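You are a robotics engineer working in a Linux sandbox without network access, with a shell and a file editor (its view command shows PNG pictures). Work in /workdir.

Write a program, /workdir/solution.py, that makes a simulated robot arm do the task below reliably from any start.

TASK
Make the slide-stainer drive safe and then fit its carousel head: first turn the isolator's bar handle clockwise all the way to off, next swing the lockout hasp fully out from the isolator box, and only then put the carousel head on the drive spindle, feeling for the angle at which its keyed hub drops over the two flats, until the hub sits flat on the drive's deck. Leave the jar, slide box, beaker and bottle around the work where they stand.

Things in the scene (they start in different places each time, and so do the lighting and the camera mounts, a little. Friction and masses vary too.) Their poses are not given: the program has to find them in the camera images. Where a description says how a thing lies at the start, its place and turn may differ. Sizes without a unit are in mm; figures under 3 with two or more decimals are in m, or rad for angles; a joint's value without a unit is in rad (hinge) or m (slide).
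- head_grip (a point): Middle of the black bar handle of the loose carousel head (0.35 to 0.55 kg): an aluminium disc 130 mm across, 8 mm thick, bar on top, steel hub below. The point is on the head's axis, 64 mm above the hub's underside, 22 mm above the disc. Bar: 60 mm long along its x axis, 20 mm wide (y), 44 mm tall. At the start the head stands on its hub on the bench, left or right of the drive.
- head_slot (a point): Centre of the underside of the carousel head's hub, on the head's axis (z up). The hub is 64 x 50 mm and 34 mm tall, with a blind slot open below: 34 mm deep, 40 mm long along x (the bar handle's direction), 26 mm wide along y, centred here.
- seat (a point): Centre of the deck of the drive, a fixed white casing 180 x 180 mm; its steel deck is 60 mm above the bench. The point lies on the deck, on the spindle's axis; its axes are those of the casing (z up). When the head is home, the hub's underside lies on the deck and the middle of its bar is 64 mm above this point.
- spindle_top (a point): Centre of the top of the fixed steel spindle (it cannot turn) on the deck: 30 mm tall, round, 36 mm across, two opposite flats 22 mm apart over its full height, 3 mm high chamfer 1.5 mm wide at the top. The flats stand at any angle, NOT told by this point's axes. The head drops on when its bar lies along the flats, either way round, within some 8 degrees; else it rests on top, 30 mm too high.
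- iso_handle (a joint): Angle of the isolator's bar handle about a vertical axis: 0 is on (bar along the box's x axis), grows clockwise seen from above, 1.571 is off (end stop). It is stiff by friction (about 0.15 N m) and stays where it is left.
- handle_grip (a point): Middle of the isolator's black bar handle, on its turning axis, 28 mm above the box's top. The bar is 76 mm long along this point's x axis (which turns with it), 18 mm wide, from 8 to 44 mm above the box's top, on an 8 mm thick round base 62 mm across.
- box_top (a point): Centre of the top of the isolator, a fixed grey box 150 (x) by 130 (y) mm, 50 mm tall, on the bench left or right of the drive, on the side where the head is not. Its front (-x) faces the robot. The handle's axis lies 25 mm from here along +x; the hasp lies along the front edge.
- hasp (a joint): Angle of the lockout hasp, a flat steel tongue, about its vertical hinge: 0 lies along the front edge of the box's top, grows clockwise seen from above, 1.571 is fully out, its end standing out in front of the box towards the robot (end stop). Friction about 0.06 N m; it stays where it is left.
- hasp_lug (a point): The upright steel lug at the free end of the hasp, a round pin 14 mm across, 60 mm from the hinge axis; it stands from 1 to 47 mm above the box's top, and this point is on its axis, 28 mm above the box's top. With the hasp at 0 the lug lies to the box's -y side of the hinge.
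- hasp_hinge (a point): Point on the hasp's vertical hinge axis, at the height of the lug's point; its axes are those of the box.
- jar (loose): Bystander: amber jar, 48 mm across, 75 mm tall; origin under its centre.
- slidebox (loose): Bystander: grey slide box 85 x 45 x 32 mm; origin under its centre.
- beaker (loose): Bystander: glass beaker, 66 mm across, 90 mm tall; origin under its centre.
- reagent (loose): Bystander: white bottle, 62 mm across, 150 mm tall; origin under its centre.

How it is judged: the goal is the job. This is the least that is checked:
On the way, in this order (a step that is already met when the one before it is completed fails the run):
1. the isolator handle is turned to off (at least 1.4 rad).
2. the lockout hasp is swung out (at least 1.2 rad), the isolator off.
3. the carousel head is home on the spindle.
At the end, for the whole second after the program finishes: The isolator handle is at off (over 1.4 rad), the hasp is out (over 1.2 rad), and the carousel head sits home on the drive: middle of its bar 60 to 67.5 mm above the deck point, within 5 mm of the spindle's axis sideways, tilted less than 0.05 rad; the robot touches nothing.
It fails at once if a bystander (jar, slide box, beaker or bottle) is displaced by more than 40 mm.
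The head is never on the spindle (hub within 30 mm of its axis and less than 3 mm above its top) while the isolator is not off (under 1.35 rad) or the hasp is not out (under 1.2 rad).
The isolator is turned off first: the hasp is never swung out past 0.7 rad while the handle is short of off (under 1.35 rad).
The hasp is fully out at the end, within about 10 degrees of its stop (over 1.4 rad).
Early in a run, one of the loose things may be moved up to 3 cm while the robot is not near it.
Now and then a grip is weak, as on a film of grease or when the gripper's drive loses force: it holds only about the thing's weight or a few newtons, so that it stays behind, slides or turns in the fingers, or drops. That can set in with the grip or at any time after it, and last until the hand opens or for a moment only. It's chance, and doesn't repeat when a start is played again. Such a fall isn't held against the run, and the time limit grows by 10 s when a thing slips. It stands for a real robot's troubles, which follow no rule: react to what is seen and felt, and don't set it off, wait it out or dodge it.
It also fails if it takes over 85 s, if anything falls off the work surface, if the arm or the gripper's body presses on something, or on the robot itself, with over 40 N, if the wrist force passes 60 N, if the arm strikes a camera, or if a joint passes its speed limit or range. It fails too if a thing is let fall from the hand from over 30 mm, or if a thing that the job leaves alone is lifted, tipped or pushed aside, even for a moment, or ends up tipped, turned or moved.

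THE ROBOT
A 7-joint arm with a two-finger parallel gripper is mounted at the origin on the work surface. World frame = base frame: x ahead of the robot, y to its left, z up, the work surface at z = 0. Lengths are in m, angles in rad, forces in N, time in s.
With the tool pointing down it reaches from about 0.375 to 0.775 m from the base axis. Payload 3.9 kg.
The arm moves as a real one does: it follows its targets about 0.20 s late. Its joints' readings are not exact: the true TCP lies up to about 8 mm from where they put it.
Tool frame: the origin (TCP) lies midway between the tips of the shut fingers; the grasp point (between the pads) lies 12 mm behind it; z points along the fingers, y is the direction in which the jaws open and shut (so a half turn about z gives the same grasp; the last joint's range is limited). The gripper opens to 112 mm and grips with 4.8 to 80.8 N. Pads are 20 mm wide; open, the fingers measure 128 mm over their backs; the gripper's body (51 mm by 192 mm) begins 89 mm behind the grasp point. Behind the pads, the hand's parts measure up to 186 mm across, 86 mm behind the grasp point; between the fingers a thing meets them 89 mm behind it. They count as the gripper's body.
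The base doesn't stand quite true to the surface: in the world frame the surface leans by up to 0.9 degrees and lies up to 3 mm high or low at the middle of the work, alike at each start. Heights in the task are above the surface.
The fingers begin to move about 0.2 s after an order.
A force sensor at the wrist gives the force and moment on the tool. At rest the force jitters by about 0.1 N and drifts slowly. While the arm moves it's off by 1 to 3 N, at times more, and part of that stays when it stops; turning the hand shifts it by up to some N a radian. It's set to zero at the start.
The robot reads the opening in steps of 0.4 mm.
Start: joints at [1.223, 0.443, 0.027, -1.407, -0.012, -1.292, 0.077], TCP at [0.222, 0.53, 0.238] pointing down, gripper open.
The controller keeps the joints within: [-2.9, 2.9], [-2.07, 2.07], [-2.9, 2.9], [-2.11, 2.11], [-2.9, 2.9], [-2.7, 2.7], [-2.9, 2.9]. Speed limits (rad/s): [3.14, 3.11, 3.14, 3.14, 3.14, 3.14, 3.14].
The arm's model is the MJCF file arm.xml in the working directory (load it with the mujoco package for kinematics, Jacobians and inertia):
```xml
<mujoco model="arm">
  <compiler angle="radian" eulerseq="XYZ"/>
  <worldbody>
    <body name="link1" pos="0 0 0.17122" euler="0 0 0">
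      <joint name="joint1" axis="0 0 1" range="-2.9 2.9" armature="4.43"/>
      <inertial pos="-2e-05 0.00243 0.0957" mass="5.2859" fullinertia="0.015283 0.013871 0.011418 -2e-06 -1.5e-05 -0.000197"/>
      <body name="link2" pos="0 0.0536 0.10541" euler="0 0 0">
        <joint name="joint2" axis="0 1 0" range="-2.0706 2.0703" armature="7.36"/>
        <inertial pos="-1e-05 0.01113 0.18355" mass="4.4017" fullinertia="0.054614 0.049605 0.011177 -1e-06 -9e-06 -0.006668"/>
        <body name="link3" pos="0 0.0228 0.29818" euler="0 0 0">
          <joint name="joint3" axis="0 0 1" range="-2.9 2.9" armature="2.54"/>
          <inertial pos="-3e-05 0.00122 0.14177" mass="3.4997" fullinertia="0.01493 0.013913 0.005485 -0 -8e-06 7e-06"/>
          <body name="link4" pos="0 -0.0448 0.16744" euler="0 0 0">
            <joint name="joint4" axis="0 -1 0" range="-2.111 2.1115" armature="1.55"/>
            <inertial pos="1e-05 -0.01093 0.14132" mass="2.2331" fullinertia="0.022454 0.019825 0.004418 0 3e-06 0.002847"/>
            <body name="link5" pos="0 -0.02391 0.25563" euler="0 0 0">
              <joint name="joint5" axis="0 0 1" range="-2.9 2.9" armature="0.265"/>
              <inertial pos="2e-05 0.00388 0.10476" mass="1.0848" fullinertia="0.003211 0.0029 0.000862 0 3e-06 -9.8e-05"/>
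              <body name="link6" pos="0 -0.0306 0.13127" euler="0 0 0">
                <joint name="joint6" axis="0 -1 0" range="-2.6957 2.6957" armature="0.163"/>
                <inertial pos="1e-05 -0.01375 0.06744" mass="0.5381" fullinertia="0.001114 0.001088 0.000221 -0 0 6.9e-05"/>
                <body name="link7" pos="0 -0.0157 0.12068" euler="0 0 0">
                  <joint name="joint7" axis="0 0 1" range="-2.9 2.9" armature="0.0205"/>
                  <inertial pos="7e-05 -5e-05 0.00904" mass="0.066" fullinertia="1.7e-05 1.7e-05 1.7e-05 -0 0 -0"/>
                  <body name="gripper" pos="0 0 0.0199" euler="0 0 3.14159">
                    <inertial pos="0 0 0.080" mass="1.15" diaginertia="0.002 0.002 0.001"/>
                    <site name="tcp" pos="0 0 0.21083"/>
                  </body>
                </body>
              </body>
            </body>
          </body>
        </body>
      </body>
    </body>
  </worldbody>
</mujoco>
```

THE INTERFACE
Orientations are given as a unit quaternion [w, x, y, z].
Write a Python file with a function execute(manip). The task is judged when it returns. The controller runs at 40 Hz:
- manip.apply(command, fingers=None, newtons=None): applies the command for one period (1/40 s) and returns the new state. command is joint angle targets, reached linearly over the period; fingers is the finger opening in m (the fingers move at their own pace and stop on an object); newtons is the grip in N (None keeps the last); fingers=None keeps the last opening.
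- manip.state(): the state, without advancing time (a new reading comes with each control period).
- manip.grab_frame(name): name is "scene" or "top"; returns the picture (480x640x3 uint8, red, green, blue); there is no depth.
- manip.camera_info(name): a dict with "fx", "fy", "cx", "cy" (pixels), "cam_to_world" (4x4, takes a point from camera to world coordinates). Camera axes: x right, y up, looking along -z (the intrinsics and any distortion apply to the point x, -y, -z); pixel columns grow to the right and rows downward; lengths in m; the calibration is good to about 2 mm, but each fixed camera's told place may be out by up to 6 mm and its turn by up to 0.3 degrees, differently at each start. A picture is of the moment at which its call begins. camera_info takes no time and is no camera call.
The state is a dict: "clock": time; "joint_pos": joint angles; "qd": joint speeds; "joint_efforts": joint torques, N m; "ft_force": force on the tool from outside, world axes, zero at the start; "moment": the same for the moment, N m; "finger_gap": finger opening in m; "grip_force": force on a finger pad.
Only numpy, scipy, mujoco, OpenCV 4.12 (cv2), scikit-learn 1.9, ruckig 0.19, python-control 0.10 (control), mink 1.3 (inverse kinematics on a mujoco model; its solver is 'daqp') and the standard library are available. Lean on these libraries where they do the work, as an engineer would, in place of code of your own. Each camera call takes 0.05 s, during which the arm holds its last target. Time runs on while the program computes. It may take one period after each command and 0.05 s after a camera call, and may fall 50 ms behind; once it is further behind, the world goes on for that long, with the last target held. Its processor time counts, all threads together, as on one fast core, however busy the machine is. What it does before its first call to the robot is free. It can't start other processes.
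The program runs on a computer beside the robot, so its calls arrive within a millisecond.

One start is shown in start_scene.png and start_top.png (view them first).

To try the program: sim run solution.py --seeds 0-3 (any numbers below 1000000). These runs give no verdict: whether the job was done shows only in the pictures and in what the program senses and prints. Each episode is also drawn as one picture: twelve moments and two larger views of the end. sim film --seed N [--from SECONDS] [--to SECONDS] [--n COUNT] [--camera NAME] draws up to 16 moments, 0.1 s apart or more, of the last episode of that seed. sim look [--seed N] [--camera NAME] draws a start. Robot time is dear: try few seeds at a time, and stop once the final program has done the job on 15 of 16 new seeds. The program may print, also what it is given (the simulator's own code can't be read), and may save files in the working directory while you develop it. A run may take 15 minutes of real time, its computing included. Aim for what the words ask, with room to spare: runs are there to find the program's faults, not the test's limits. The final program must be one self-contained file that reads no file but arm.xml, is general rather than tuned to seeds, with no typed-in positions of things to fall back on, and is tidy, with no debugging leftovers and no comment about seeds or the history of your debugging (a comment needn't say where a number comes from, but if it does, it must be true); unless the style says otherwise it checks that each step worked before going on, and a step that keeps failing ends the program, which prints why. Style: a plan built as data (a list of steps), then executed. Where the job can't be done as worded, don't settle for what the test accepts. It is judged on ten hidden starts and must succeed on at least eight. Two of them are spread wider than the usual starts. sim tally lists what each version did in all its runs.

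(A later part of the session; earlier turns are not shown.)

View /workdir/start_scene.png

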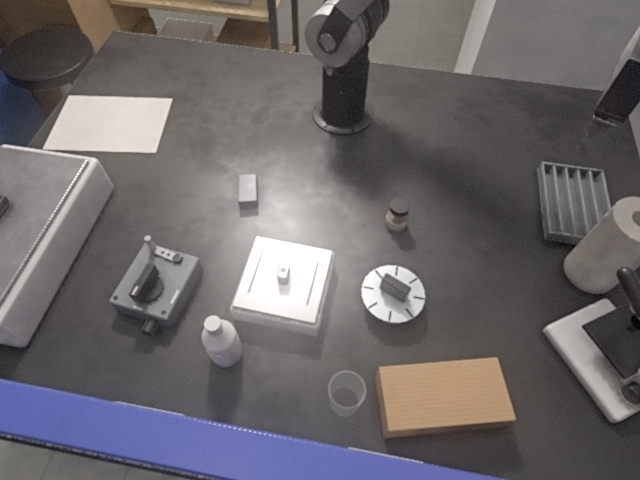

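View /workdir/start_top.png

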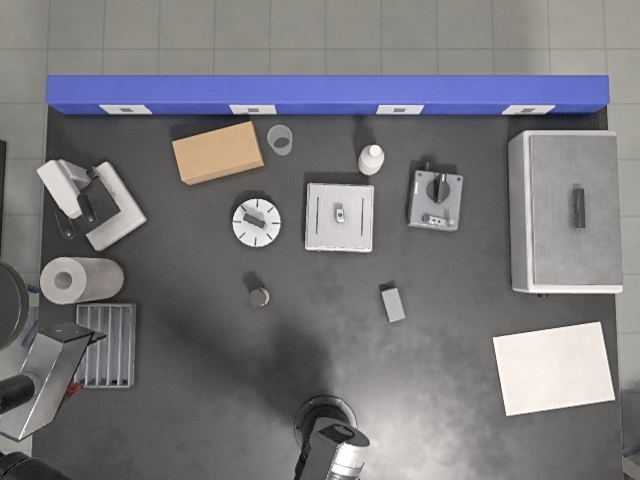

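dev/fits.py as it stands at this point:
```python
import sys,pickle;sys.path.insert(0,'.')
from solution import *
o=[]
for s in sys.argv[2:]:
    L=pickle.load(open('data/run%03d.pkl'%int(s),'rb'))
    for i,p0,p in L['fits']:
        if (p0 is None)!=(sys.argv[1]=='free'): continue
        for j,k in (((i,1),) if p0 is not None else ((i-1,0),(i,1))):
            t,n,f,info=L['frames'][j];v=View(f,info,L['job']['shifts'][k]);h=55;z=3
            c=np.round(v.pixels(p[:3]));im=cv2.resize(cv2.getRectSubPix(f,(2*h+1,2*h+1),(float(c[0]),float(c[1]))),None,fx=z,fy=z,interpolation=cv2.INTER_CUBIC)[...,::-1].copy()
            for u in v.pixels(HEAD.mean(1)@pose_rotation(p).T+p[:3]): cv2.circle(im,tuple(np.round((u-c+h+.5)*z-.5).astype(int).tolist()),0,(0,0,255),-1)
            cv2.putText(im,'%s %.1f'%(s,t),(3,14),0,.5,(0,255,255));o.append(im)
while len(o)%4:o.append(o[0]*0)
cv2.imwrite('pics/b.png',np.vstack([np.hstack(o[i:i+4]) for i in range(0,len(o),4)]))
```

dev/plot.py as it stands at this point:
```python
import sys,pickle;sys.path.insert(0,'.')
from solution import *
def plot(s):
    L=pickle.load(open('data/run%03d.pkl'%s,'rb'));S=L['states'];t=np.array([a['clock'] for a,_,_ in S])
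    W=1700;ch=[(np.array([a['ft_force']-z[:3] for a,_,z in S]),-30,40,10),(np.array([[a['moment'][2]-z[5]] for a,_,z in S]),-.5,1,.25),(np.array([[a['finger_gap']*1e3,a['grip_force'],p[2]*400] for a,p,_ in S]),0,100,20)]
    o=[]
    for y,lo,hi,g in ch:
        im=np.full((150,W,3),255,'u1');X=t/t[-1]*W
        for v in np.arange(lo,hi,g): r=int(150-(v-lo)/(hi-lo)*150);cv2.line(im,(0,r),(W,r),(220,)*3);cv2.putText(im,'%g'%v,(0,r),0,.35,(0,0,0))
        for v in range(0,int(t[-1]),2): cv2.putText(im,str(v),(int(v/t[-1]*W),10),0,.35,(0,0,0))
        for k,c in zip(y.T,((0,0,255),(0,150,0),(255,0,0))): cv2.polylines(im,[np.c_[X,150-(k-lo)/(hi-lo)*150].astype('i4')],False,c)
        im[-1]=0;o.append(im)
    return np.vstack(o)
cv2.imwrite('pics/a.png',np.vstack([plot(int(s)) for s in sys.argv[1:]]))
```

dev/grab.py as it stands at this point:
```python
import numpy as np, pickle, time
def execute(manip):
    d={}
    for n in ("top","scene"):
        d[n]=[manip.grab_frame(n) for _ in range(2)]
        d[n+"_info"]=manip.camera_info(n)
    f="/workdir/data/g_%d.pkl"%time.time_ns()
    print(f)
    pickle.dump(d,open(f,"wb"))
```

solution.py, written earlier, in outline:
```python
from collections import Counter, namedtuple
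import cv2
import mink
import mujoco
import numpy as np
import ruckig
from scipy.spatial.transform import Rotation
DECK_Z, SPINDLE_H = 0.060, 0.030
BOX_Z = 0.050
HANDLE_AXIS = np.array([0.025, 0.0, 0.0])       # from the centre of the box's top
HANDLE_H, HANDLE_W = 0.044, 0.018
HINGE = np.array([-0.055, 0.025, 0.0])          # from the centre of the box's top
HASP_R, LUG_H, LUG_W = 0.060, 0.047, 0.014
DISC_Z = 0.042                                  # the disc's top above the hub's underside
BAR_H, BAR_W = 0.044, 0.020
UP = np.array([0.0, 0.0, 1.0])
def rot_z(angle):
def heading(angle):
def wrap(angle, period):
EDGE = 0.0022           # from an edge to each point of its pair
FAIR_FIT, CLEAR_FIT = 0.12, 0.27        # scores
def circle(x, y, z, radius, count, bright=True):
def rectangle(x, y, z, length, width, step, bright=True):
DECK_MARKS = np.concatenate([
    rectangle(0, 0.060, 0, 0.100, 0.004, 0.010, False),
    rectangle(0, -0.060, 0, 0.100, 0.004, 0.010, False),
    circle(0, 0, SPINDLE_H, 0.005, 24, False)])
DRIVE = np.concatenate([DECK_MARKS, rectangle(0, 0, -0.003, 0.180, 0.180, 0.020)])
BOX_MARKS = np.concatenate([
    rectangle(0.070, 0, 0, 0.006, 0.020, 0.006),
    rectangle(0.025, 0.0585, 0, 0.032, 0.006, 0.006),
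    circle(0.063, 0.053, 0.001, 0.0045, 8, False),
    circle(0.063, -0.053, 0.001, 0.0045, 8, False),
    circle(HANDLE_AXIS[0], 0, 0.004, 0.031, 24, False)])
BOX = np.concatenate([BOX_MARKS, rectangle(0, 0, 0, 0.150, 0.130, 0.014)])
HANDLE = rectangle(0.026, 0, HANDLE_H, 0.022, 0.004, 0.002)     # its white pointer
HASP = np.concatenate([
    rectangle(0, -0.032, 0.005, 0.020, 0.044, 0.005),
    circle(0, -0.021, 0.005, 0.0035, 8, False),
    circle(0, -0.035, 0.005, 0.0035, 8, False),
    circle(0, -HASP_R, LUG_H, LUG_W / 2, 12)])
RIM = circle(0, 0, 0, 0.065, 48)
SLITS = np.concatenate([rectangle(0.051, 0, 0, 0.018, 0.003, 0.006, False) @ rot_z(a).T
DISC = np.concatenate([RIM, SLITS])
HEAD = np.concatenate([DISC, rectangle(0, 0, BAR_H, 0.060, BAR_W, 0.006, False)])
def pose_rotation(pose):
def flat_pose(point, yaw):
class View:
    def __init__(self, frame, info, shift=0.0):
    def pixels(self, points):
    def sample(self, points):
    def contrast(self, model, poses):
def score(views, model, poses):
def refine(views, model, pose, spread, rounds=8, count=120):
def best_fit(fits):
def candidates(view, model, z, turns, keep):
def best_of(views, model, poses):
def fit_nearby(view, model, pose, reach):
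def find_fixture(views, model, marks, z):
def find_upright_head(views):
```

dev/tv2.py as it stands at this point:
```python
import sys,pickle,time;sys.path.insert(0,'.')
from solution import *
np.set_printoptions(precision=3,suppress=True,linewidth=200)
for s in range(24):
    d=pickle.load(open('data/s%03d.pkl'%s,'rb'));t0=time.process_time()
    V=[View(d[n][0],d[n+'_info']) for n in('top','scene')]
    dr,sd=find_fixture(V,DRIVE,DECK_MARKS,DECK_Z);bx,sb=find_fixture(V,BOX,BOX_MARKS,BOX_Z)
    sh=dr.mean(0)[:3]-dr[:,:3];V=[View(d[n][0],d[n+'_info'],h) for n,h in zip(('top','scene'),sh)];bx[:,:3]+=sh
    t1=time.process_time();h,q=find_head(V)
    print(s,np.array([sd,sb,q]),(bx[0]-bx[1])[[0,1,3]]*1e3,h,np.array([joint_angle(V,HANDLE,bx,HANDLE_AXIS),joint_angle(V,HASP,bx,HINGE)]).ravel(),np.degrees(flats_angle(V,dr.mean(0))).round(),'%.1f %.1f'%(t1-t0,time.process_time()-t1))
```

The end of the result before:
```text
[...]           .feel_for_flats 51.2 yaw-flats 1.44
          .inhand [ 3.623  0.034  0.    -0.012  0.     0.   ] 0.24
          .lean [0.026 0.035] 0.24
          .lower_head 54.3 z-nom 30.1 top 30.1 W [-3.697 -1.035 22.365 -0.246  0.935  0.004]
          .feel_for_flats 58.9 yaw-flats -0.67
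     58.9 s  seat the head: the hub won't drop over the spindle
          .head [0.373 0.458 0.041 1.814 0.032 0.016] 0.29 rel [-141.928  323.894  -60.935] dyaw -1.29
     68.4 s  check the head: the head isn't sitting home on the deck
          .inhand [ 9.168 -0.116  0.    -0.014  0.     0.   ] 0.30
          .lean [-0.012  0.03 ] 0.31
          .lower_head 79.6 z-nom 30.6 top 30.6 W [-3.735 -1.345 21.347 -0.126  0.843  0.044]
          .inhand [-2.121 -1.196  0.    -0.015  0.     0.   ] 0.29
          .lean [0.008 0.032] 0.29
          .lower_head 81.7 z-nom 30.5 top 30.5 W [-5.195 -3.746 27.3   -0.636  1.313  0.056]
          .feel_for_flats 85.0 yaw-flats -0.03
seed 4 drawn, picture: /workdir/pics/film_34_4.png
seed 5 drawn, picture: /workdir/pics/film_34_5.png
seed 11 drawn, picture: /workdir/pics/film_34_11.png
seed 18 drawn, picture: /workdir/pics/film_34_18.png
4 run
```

```bash
cd /workdir; python dev/fits.py hand 5 4 11 18; python dev/plot.py 5 18; python - <<'E'
import pickle,cv2,numpy as np
L=pickle.load(open('data/run005.pkl','rb'));print(L['job'])
from solution import *
o=[]
for i in (2,3):
    t,n,f,info=L['frames'][i];v=View(f,info,L['job']['shifts'][i%2]);c=v.pixels(L['job']['drive'][:3]+UP*.02)
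    o.append(cv2.resize(cv2.getRectSubPix(f,(41,41),(float(c[0]),float(c[1]))),None,fx=14,fy=14,interpolation=cv2.INTER_CUBIC))
cv2.imwrite('pics/c.png',np.hstack(o)[...,::-1])
E
```

View /workdir/pics/b.png

View /workdir/pics/c.png

View /workdir/pics/a.png

```text
{'shifts': array([[ 0.00018091, -0.00135373,  0.        ],
       [-0.00018091,  0.00135373,  0.        ]]), 'to_arm': array([0.00379237, 0.0060449 , 0.        ]), 'stand': array([ 0.36636589,  0.46903138,  0.05640753, -1.31431103,  0.        ,
        0.        ]), 'holding': True, 'drive': array([ 0.51536246,  0.13448623,  0.06      , -0.07941413,  0.        ,
        0.        ]), 'box': array([ 0.50921551, -0.18721947,  0.05      , -0.12804934,  0.        ,
        0.        ]), 'box_seen': array([[ 0.50741715, -0.18653154,  0.05      , -0.13603997,  0.        ,
         0.        ],
       [ 0.51101388, -0.1879074 ,  0.05      , -0.12005871,  0.        ,
         0.        ]]), 'box_side': np.float64(-1.0), 'flats': np.float64(3.1066860685499065), 'handle': np.float64(1.5800000000000016), 'hasp': np.float64(1.5900000000000016), 'head': array([0.37343455, 0.45837984, 0.04106469, 1.81447772, 0.03152418,
       0.01619547]), 'top_z': np.float64(0.14745219908504423)}
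```

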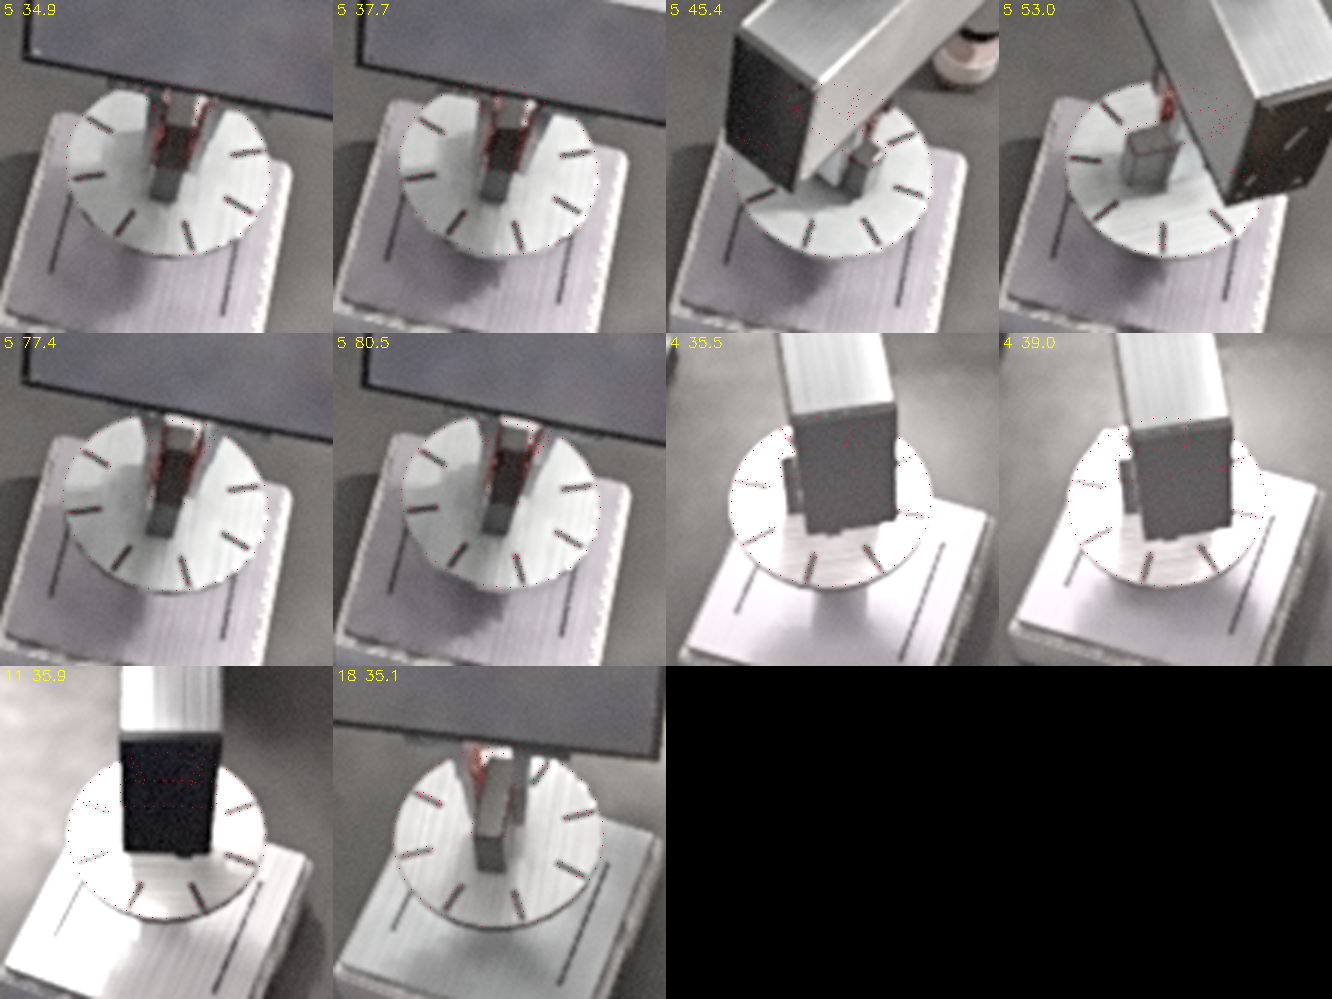

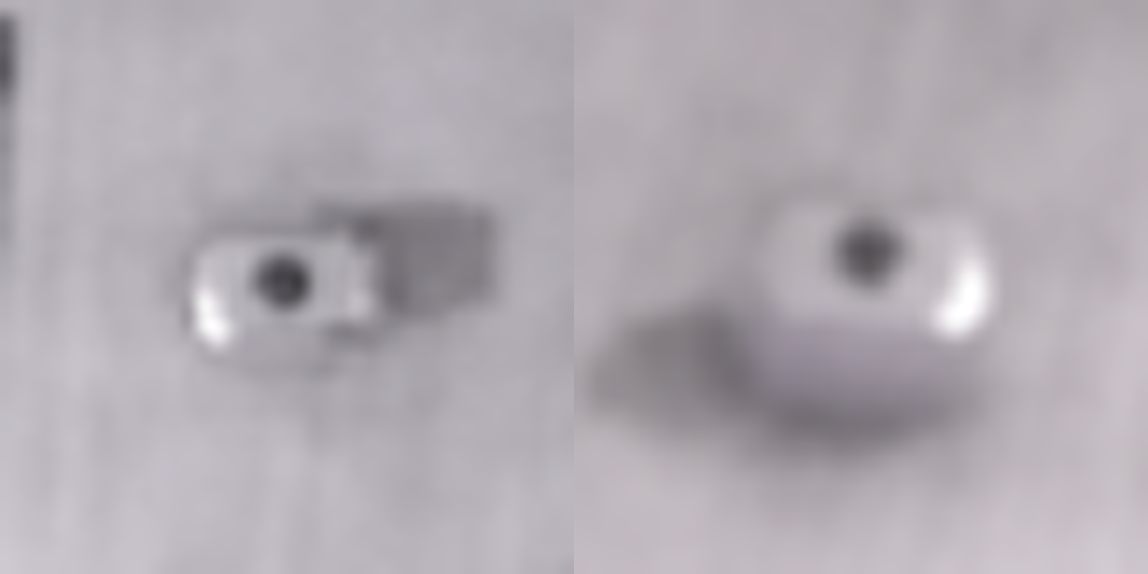

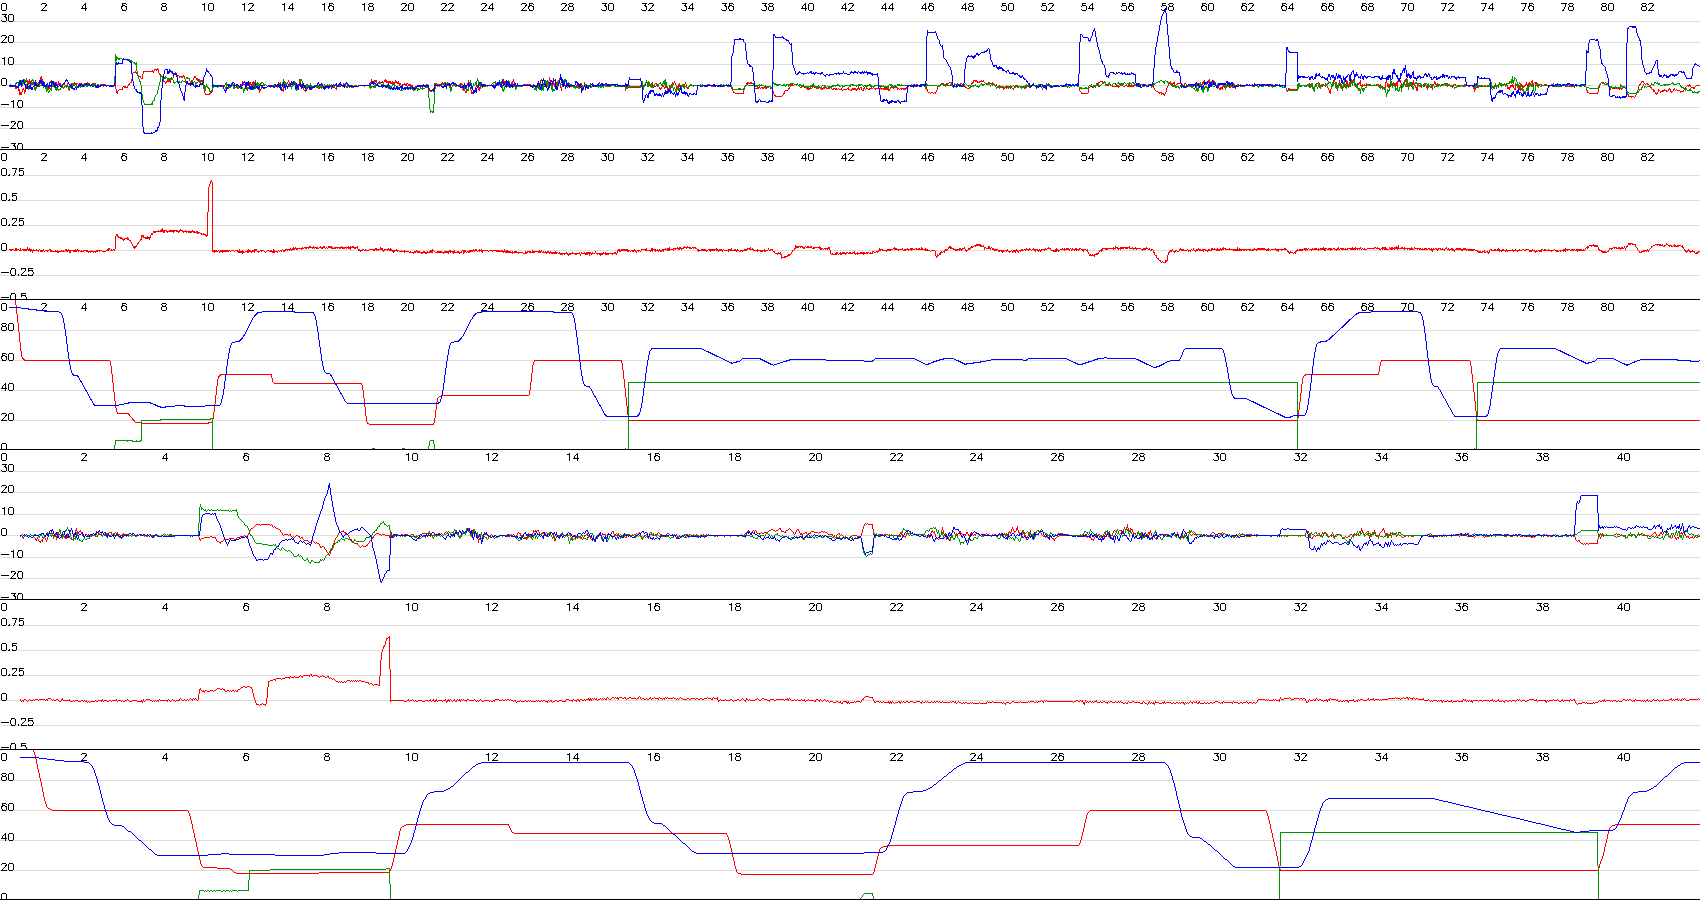

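```bash
cd /workdir; sim run dev/grab.py --seeds 24-63 > data/log; python - <<'E'
import re,os,pickle
t=open('data/log').read()
for s,f in re.findall(r'seed (\d+): ran.*?(/workdir/data/g_\d+.pkl)',t,re.S): os.rename(f,'data/s%03d.pkl'%int(s))
from solution import *
np.set_printoptions(precision=3,suppress=True,linewidth=200)
D=[]
for s in range(64):
    d=pickle.load(open('data/s%03d.pkl'%s,'rb'))
    V=[View(d[n][0],d[n+'_info']) for n in('top','scene')]
    dr,sd=find_fixture(V,DRIVE,DECK_MARKS,DECK_Z);bx,sb=find_fixture(V,BOX,BOX_MARKS,BOX_Z);b0=bx.mean(0)
    sh=dr.mean(0)[:3]-dr[:,:3];V=[View(d[n][0],d[n+'_info'],h) for n,h in zip(('top','scene'),sh)];bx[:,:3]+=sh
    D.append((V,dr.mean(0)))
    if s>23:
        h,q=find_head(V)
        print(s,np.array([sd,sb,q]),dr[0,[0,1,3]],b0[[0,1,3]],(bx[0]-bx[1])[[0,1]]*1e3,h,np.array([joint_angle(V,HANDLE,bx,HANDLE_AXIS),joint_angle(V,HASP,bx,HINGE)]).ravel())
pickle.dump(D,open('data/flats.pkl','wb'))
E
cat > dev/tf.py <<'E'
import sys,pickle;sys.path.insert(0,'.')
from solution import *
D=pickle.load(open('data/flats.pkl','rb'));o=[]
for s,(V,dr) in enumerate(D):
    a=flats_angle(V,dr);t=[]
    g=np.stack(np.meshgrid(np.linspace(.03,-.03,100),np.linspace(.03,-.03,100),.029,indexing='ij'),-1)[:,:,0]
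    for v in V:t.append(cv2.normalize(v.sample(g@rot_z(a).T+dr[:3]),None,0,255,cv2.NORM_MINMAX).astype('u1'))
    im=np.hstack(t);cv2.putText(im,'%d'%s,(0,12),0,.45,0);im[-2:]=0;im[:,-2:]=0;o.append(im)
cv2.imwrite('pics/a.png',np.vstack([np.hstack(o[i:i+8]) for i in range(0,64,8)]))
E
python dev/tf.py
```

View /workdir/pics/a.png

```text
24 [0.373 0.294 0.355] [ 0.426 -0.06   0.002] [ 0.511 -0.4   -0.045] [0.376 0.765] [0.511 0.302 0.041 0.931 0.018 0.01 ] [0.04  0.425 0.06  0.273]
25 [0.381 0.273 0.372] [ 0.512 -0.111 -0.035] [ 0.564 -0.364  0.204] [0.481 0.824] [ 0.43   0.314  0.037  0.991 -0.004 -0.013] [0.11  0.368 0.02  0.328]
26 [0.259 0.312 0.378] [ 0.53  -0.023  0.075] [ 0.569  0.306 -0.077] [2.793 0.262] [ 0.617 -0.318  0.038  2.812 -0.021  0.011] [0.13  0.423 0.06  0.365]
27 [0.367 0.319 0.315] [ 0.427  0.013 -0.069] [ 0.421  0.38  -0.157] [-0.063  1.391] [ 0.603 -0.371  0.045  0.378 -0.024 -0.034] [0.04  0.445 0.13  0.357]
28 [0.402 0.32  0.355] [ 0.567  0.052 -0.182] [0.565 0.35  0.161] [-1.503  1.165] [ 0.461 -0.294  0.04   2.411 -0.01  -0.006] [0.08  0.451 0.12  0.357]
29 [0.356 0.297 0.371] [ 0.466 -0.008 -0.096] [0.505 0.293 0.05 ] [-1.347  0.157] [ 0.506 -0.373  0.044  2.316 -0.013 -0.018] [ 0.05   0.421 -0.03   0.317]
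30 [0.385 0.301 0.4  ] [ 0.464 -0.087  0.044] [ 0.555 -0.403  0.069] [1.089 2.184] [0.472 0.432 0.036 2.873 0.016 0.01 ] [0.12  0.336 0.09  0.366]
31 [0.282 0.329 0.344] [ 0.585 -0.155 -0.018] [0.608 0.196 0.239] [ 0.778 -1.404] [ 0.492 -0.371  0.04   0.266 -0.026 -0.002] [0.04  0.479 0.01  0.346]
32 [0.342 0.326 0.281] [ 0.445  0.092 -0.07 ] [ 0.516 -0.216  0.021] [0.167 0.724] [ 0.562  0.426  0.042  1.816  0.028 -0.002] [0.03  0.427 0.01  0.309]
33 [0.291 0.119 0.351] [ 0.426 -0.016 -0.098] [ 0.439  0.297 -0.197] [0.391 3.194] [ 0.419 -0.269  0.041  0.646 -0.013  0.009] [0.    0.312 0.13  0.23 ]
34 [0.345 0.213 0.387] [ 0.473 -0.023  0.061] [ 0.575 -0.399  0.084] [-2.042  2.529] [ 0.576  0.266  0.043  1.678  0.009 -0.001] [0.01  0.353 0.05  0.295]
35 [0.108 0.332 0.38 ] [ 0.431 -0.067  0.182] [ 0.516 -0.394 -0.168] [ 0.372 -0.84 ] [0.62  0.25  0.042 1.017 0.021 0.01 ] [0.11  0.377 0.13  0.309]
36 [0.35  0.304 0.359] [ 0.45  -0.014 -0.042] [ 0.493  0.298 -0.052] [-0.539  1.389] [ 0.537 -0.239  0.043  1.431 -0.017 -0.007] [0.08  0.43  0.04  0.337]
37 [0.307 0.263 0.286] [ 0.42  -0.044  0.09 ] [ 0.412 -0.398  0.101] [ 1.512 -0.288] [0.531 0.366 0.04  0.677 0.032 0.014] [0.1   0.405 0.    0.303]
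38 [0.348 0.329 0.348] [ 0.435 -0.09   0.052] [ 0.459  0.249 -0.216] [-0.554 -1.149] [ 0.484 -0.413  0.044  1.334 -0.033  0.002] [0.06  0.445 0.02  0.333]
39 [0.343 0.253 0.403] [ 0.46   0.052 -0.074] [ 0.47  -0.285  0.075] [ 1.588 -1.325] [0.491 0.444 0.041 1.607 0.017 0.004] [0.15  0.36  0.14  0.361]
40 [0.352 0.305 0.348] [ 0.519 -0.011 -0.178] [ 0.542 -0.371 -0.199] [-2.914  0.692] [0.571 0.253 0.042 2.804 0.025 0.008] [0.12  0.41  0.13  0.293]
41 [0.343 0.294 0.368] [ 0.604 -0.076  0.125] [0.577 0.224 0.171] [-0.86  -1.288] [ 0.492 -0.341  0.041  0.313 -0.02   0.008] [-0.01   0.422  0.13   0.353]
42 [0.339 0.27  0.383] [0.578 0.041 0.076] [ 0.592 -0.254  0.213] [-0.158 -0.098] [0.462 0.36  0.04  0.17  0.02  0.012] [0.02  0.399 0.16  0.345]
43 [0.301 0.327 0.347] [ 0.504 -0.017  0.135] [ 0.502 -0.304  0.196] [-1.423 -0.285] [0.48  0.22  0.04  0.414 0.026 0.012] [0.15  0.42  0.16  0.322]
44 [0.371 0.305 0.395] [ 0.433 -0.043  0.188] [ 0.537 -0.312 -0.044] [-0.338  1.18 ] [0.613 0.309 0.045 0.544 0.035 0.002] [0.14  0.427 0.09  0.295]
45 [0.34  0.278 0.395] [ 0.522 -0.023  0.127] [0.532 0.307 0.173] [-0.32  -1.362] [ 0.528 -0.231  0.039  2.001 -0.025  0.011] [0.11  0.427 0.13  0.297]
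46 [0.291 0.31  0.363] [ 0.463 -0.001  0.047] [ 0.477 -0.303  0.   ] [-0.749 -0.631] [0.539 0.273 0.042 1.221 0.015 0.018] [0.01  0.431 0.06  0.275]
47 [0.368 0.314 0.368] [ 0.535  0.085 -0.161] [0.539 0.357 0.147] [1.19  1.803] [ 0.529 -0.397  0.038  2.463 -0.006 -0.018] [0.1   0.408 0.15  0.37 ]
48 [0.344 0.246 0.362] [0.472 0.114 0.079] [ 0.51  -0.222 -0.202] [-1.72   0.926] [0.538 0.321 0.044 0.763 0.027 0.008] [0.11  0.401 0.16  0.317]
49 [0.356 0.291 0.378] [ 0.526 -0.016  0.045] [0.57  0.273 0.058] [2.074 0.079] [ 0.563 -0.36   0.038  0.348 -0.019  0.001] [0.02  0.416 0.14  0.347]
50 [0.368 0.171 0.413] [ 0.485 -0.055 -0.054] [ 0.455 -0.333  0.014] [-1.603  0.359] [0.441 0.194 0.04  1.705 0.004 0.014] [0.16  0.312 0.2   0.361]
51 [0.3   0.318 0.326] [ 0.456  0.074 -0.169] [ 0.472 -0.256  0.026] [-1.915 -0.69 ] [0.42  0.356 0.045 2.939 0.023 0.004] [0.1   0.432 0.01  0.303]
52 [0.403 0.345 0.374] [ 0.523 -0.047 -0.197] [ 0.52   0.296 -0.019] [-0.963  0.686] [ 0.517 -0.38   0.039  1.925 -0.04   0.021] [0.06  0.45  0.13  0.345]
53 [0.378 0.342 0.387] [ 0.513 -0.045  0.127] [0.577 0.269 0.121] [ 0.173 -1.681] [ 0.529 -0.334  0.04   0.123 -0.037  0.01 ] [0.02  0.471 0.11  0.336]
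54 [0.323 0.293 0.355] [ 0.42  -0.077  0.027] [0.51  0.269 0.111] [-2.562  2.515] [ 0.451 -0.258  0.044  0.542 -0.018  0.006] [0.14  0.409 0.04  0.317]
55 [0.276 0.268 0.298] [ 0.482 -0.036 -0.111] [ 0.448 -0.404  0.053] [-4.441  0.69 ] [0.394 0.232 0.042 2.387 0.013 0.027] [0.06  0.423 0.19  0.301]
56 [0.358 0.294 0.368] [0.541 0.045 0.09 ] [ 0.579 -0.25   0.039] [-0.392 -1.26 ] [0.576 0.334 0.042 1.259 0.028 0.032] [0.04  0.447 0.05  0.341]
57 [0.35  0.323 0.334] [ 0.592  0.022 -0.061] [ 0.635 -0.269 -0.013] [0.136 0.71 ] [0.475 0.345 0.038 1.209 0.024 0.03 ] [0.02  0.469 0.11  0.317]
58 [0.166 0.294 0.24 ] [ 0.442 -0.004 -0.111] [ 0.525 -0.366 -0.114] [28.538 -1.539] [0.451 0.245 0.076 0.083 0.005 0.01 ] [0.15 0.36 0.09 0.33]
59 [0.356 0.327 0.377] [ 0.451  0.041 -0.046] [0.437 0.355 0.1  ] [0.561 0.471] [ 0.489 -0.421  0.039  0.725 -0.017 -0.005] [0.01  0.425 0.05  0.347]
60 [0.303 0.341 0.326] [0.456 0.022 0.193] [ 0.494  0.378 -0.238] [0.198 1.063] [ 0.457 -0.397  0.042  0.291 -0.033 -0.007] [0.04  0.448 0.08  0.3  ]
61 [0.343 0.296 0.371] [ 0.524 -0.007  0.076] [0.543 0.299 0.048] [ 0.789 -1.406] [ 0.573 -0.247  0.041  0.93  -0.013 -0.011] [ 0.11   0.404 -0.02   0.356]
62 [0.375 0.351 0.39 ] [ 0.504 -0.018 -0.088] [ 0.555  0.261 -0.241] [ 0.741 -0.112] [ 0.615 -0.362  0.041  1.605 -0.016  0.017] [0.07  0.436 0.15  0.358]
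63 [0.344 0.291 0.379] [ 0.473 -0.04   0.01 ] [ 0.475 -0.413 -0.007] [ 0.106 -0.593] [0.488 0.241 0.039 3.077 0.016 0.005] [0.01  0.419 0.15  0.275]
```

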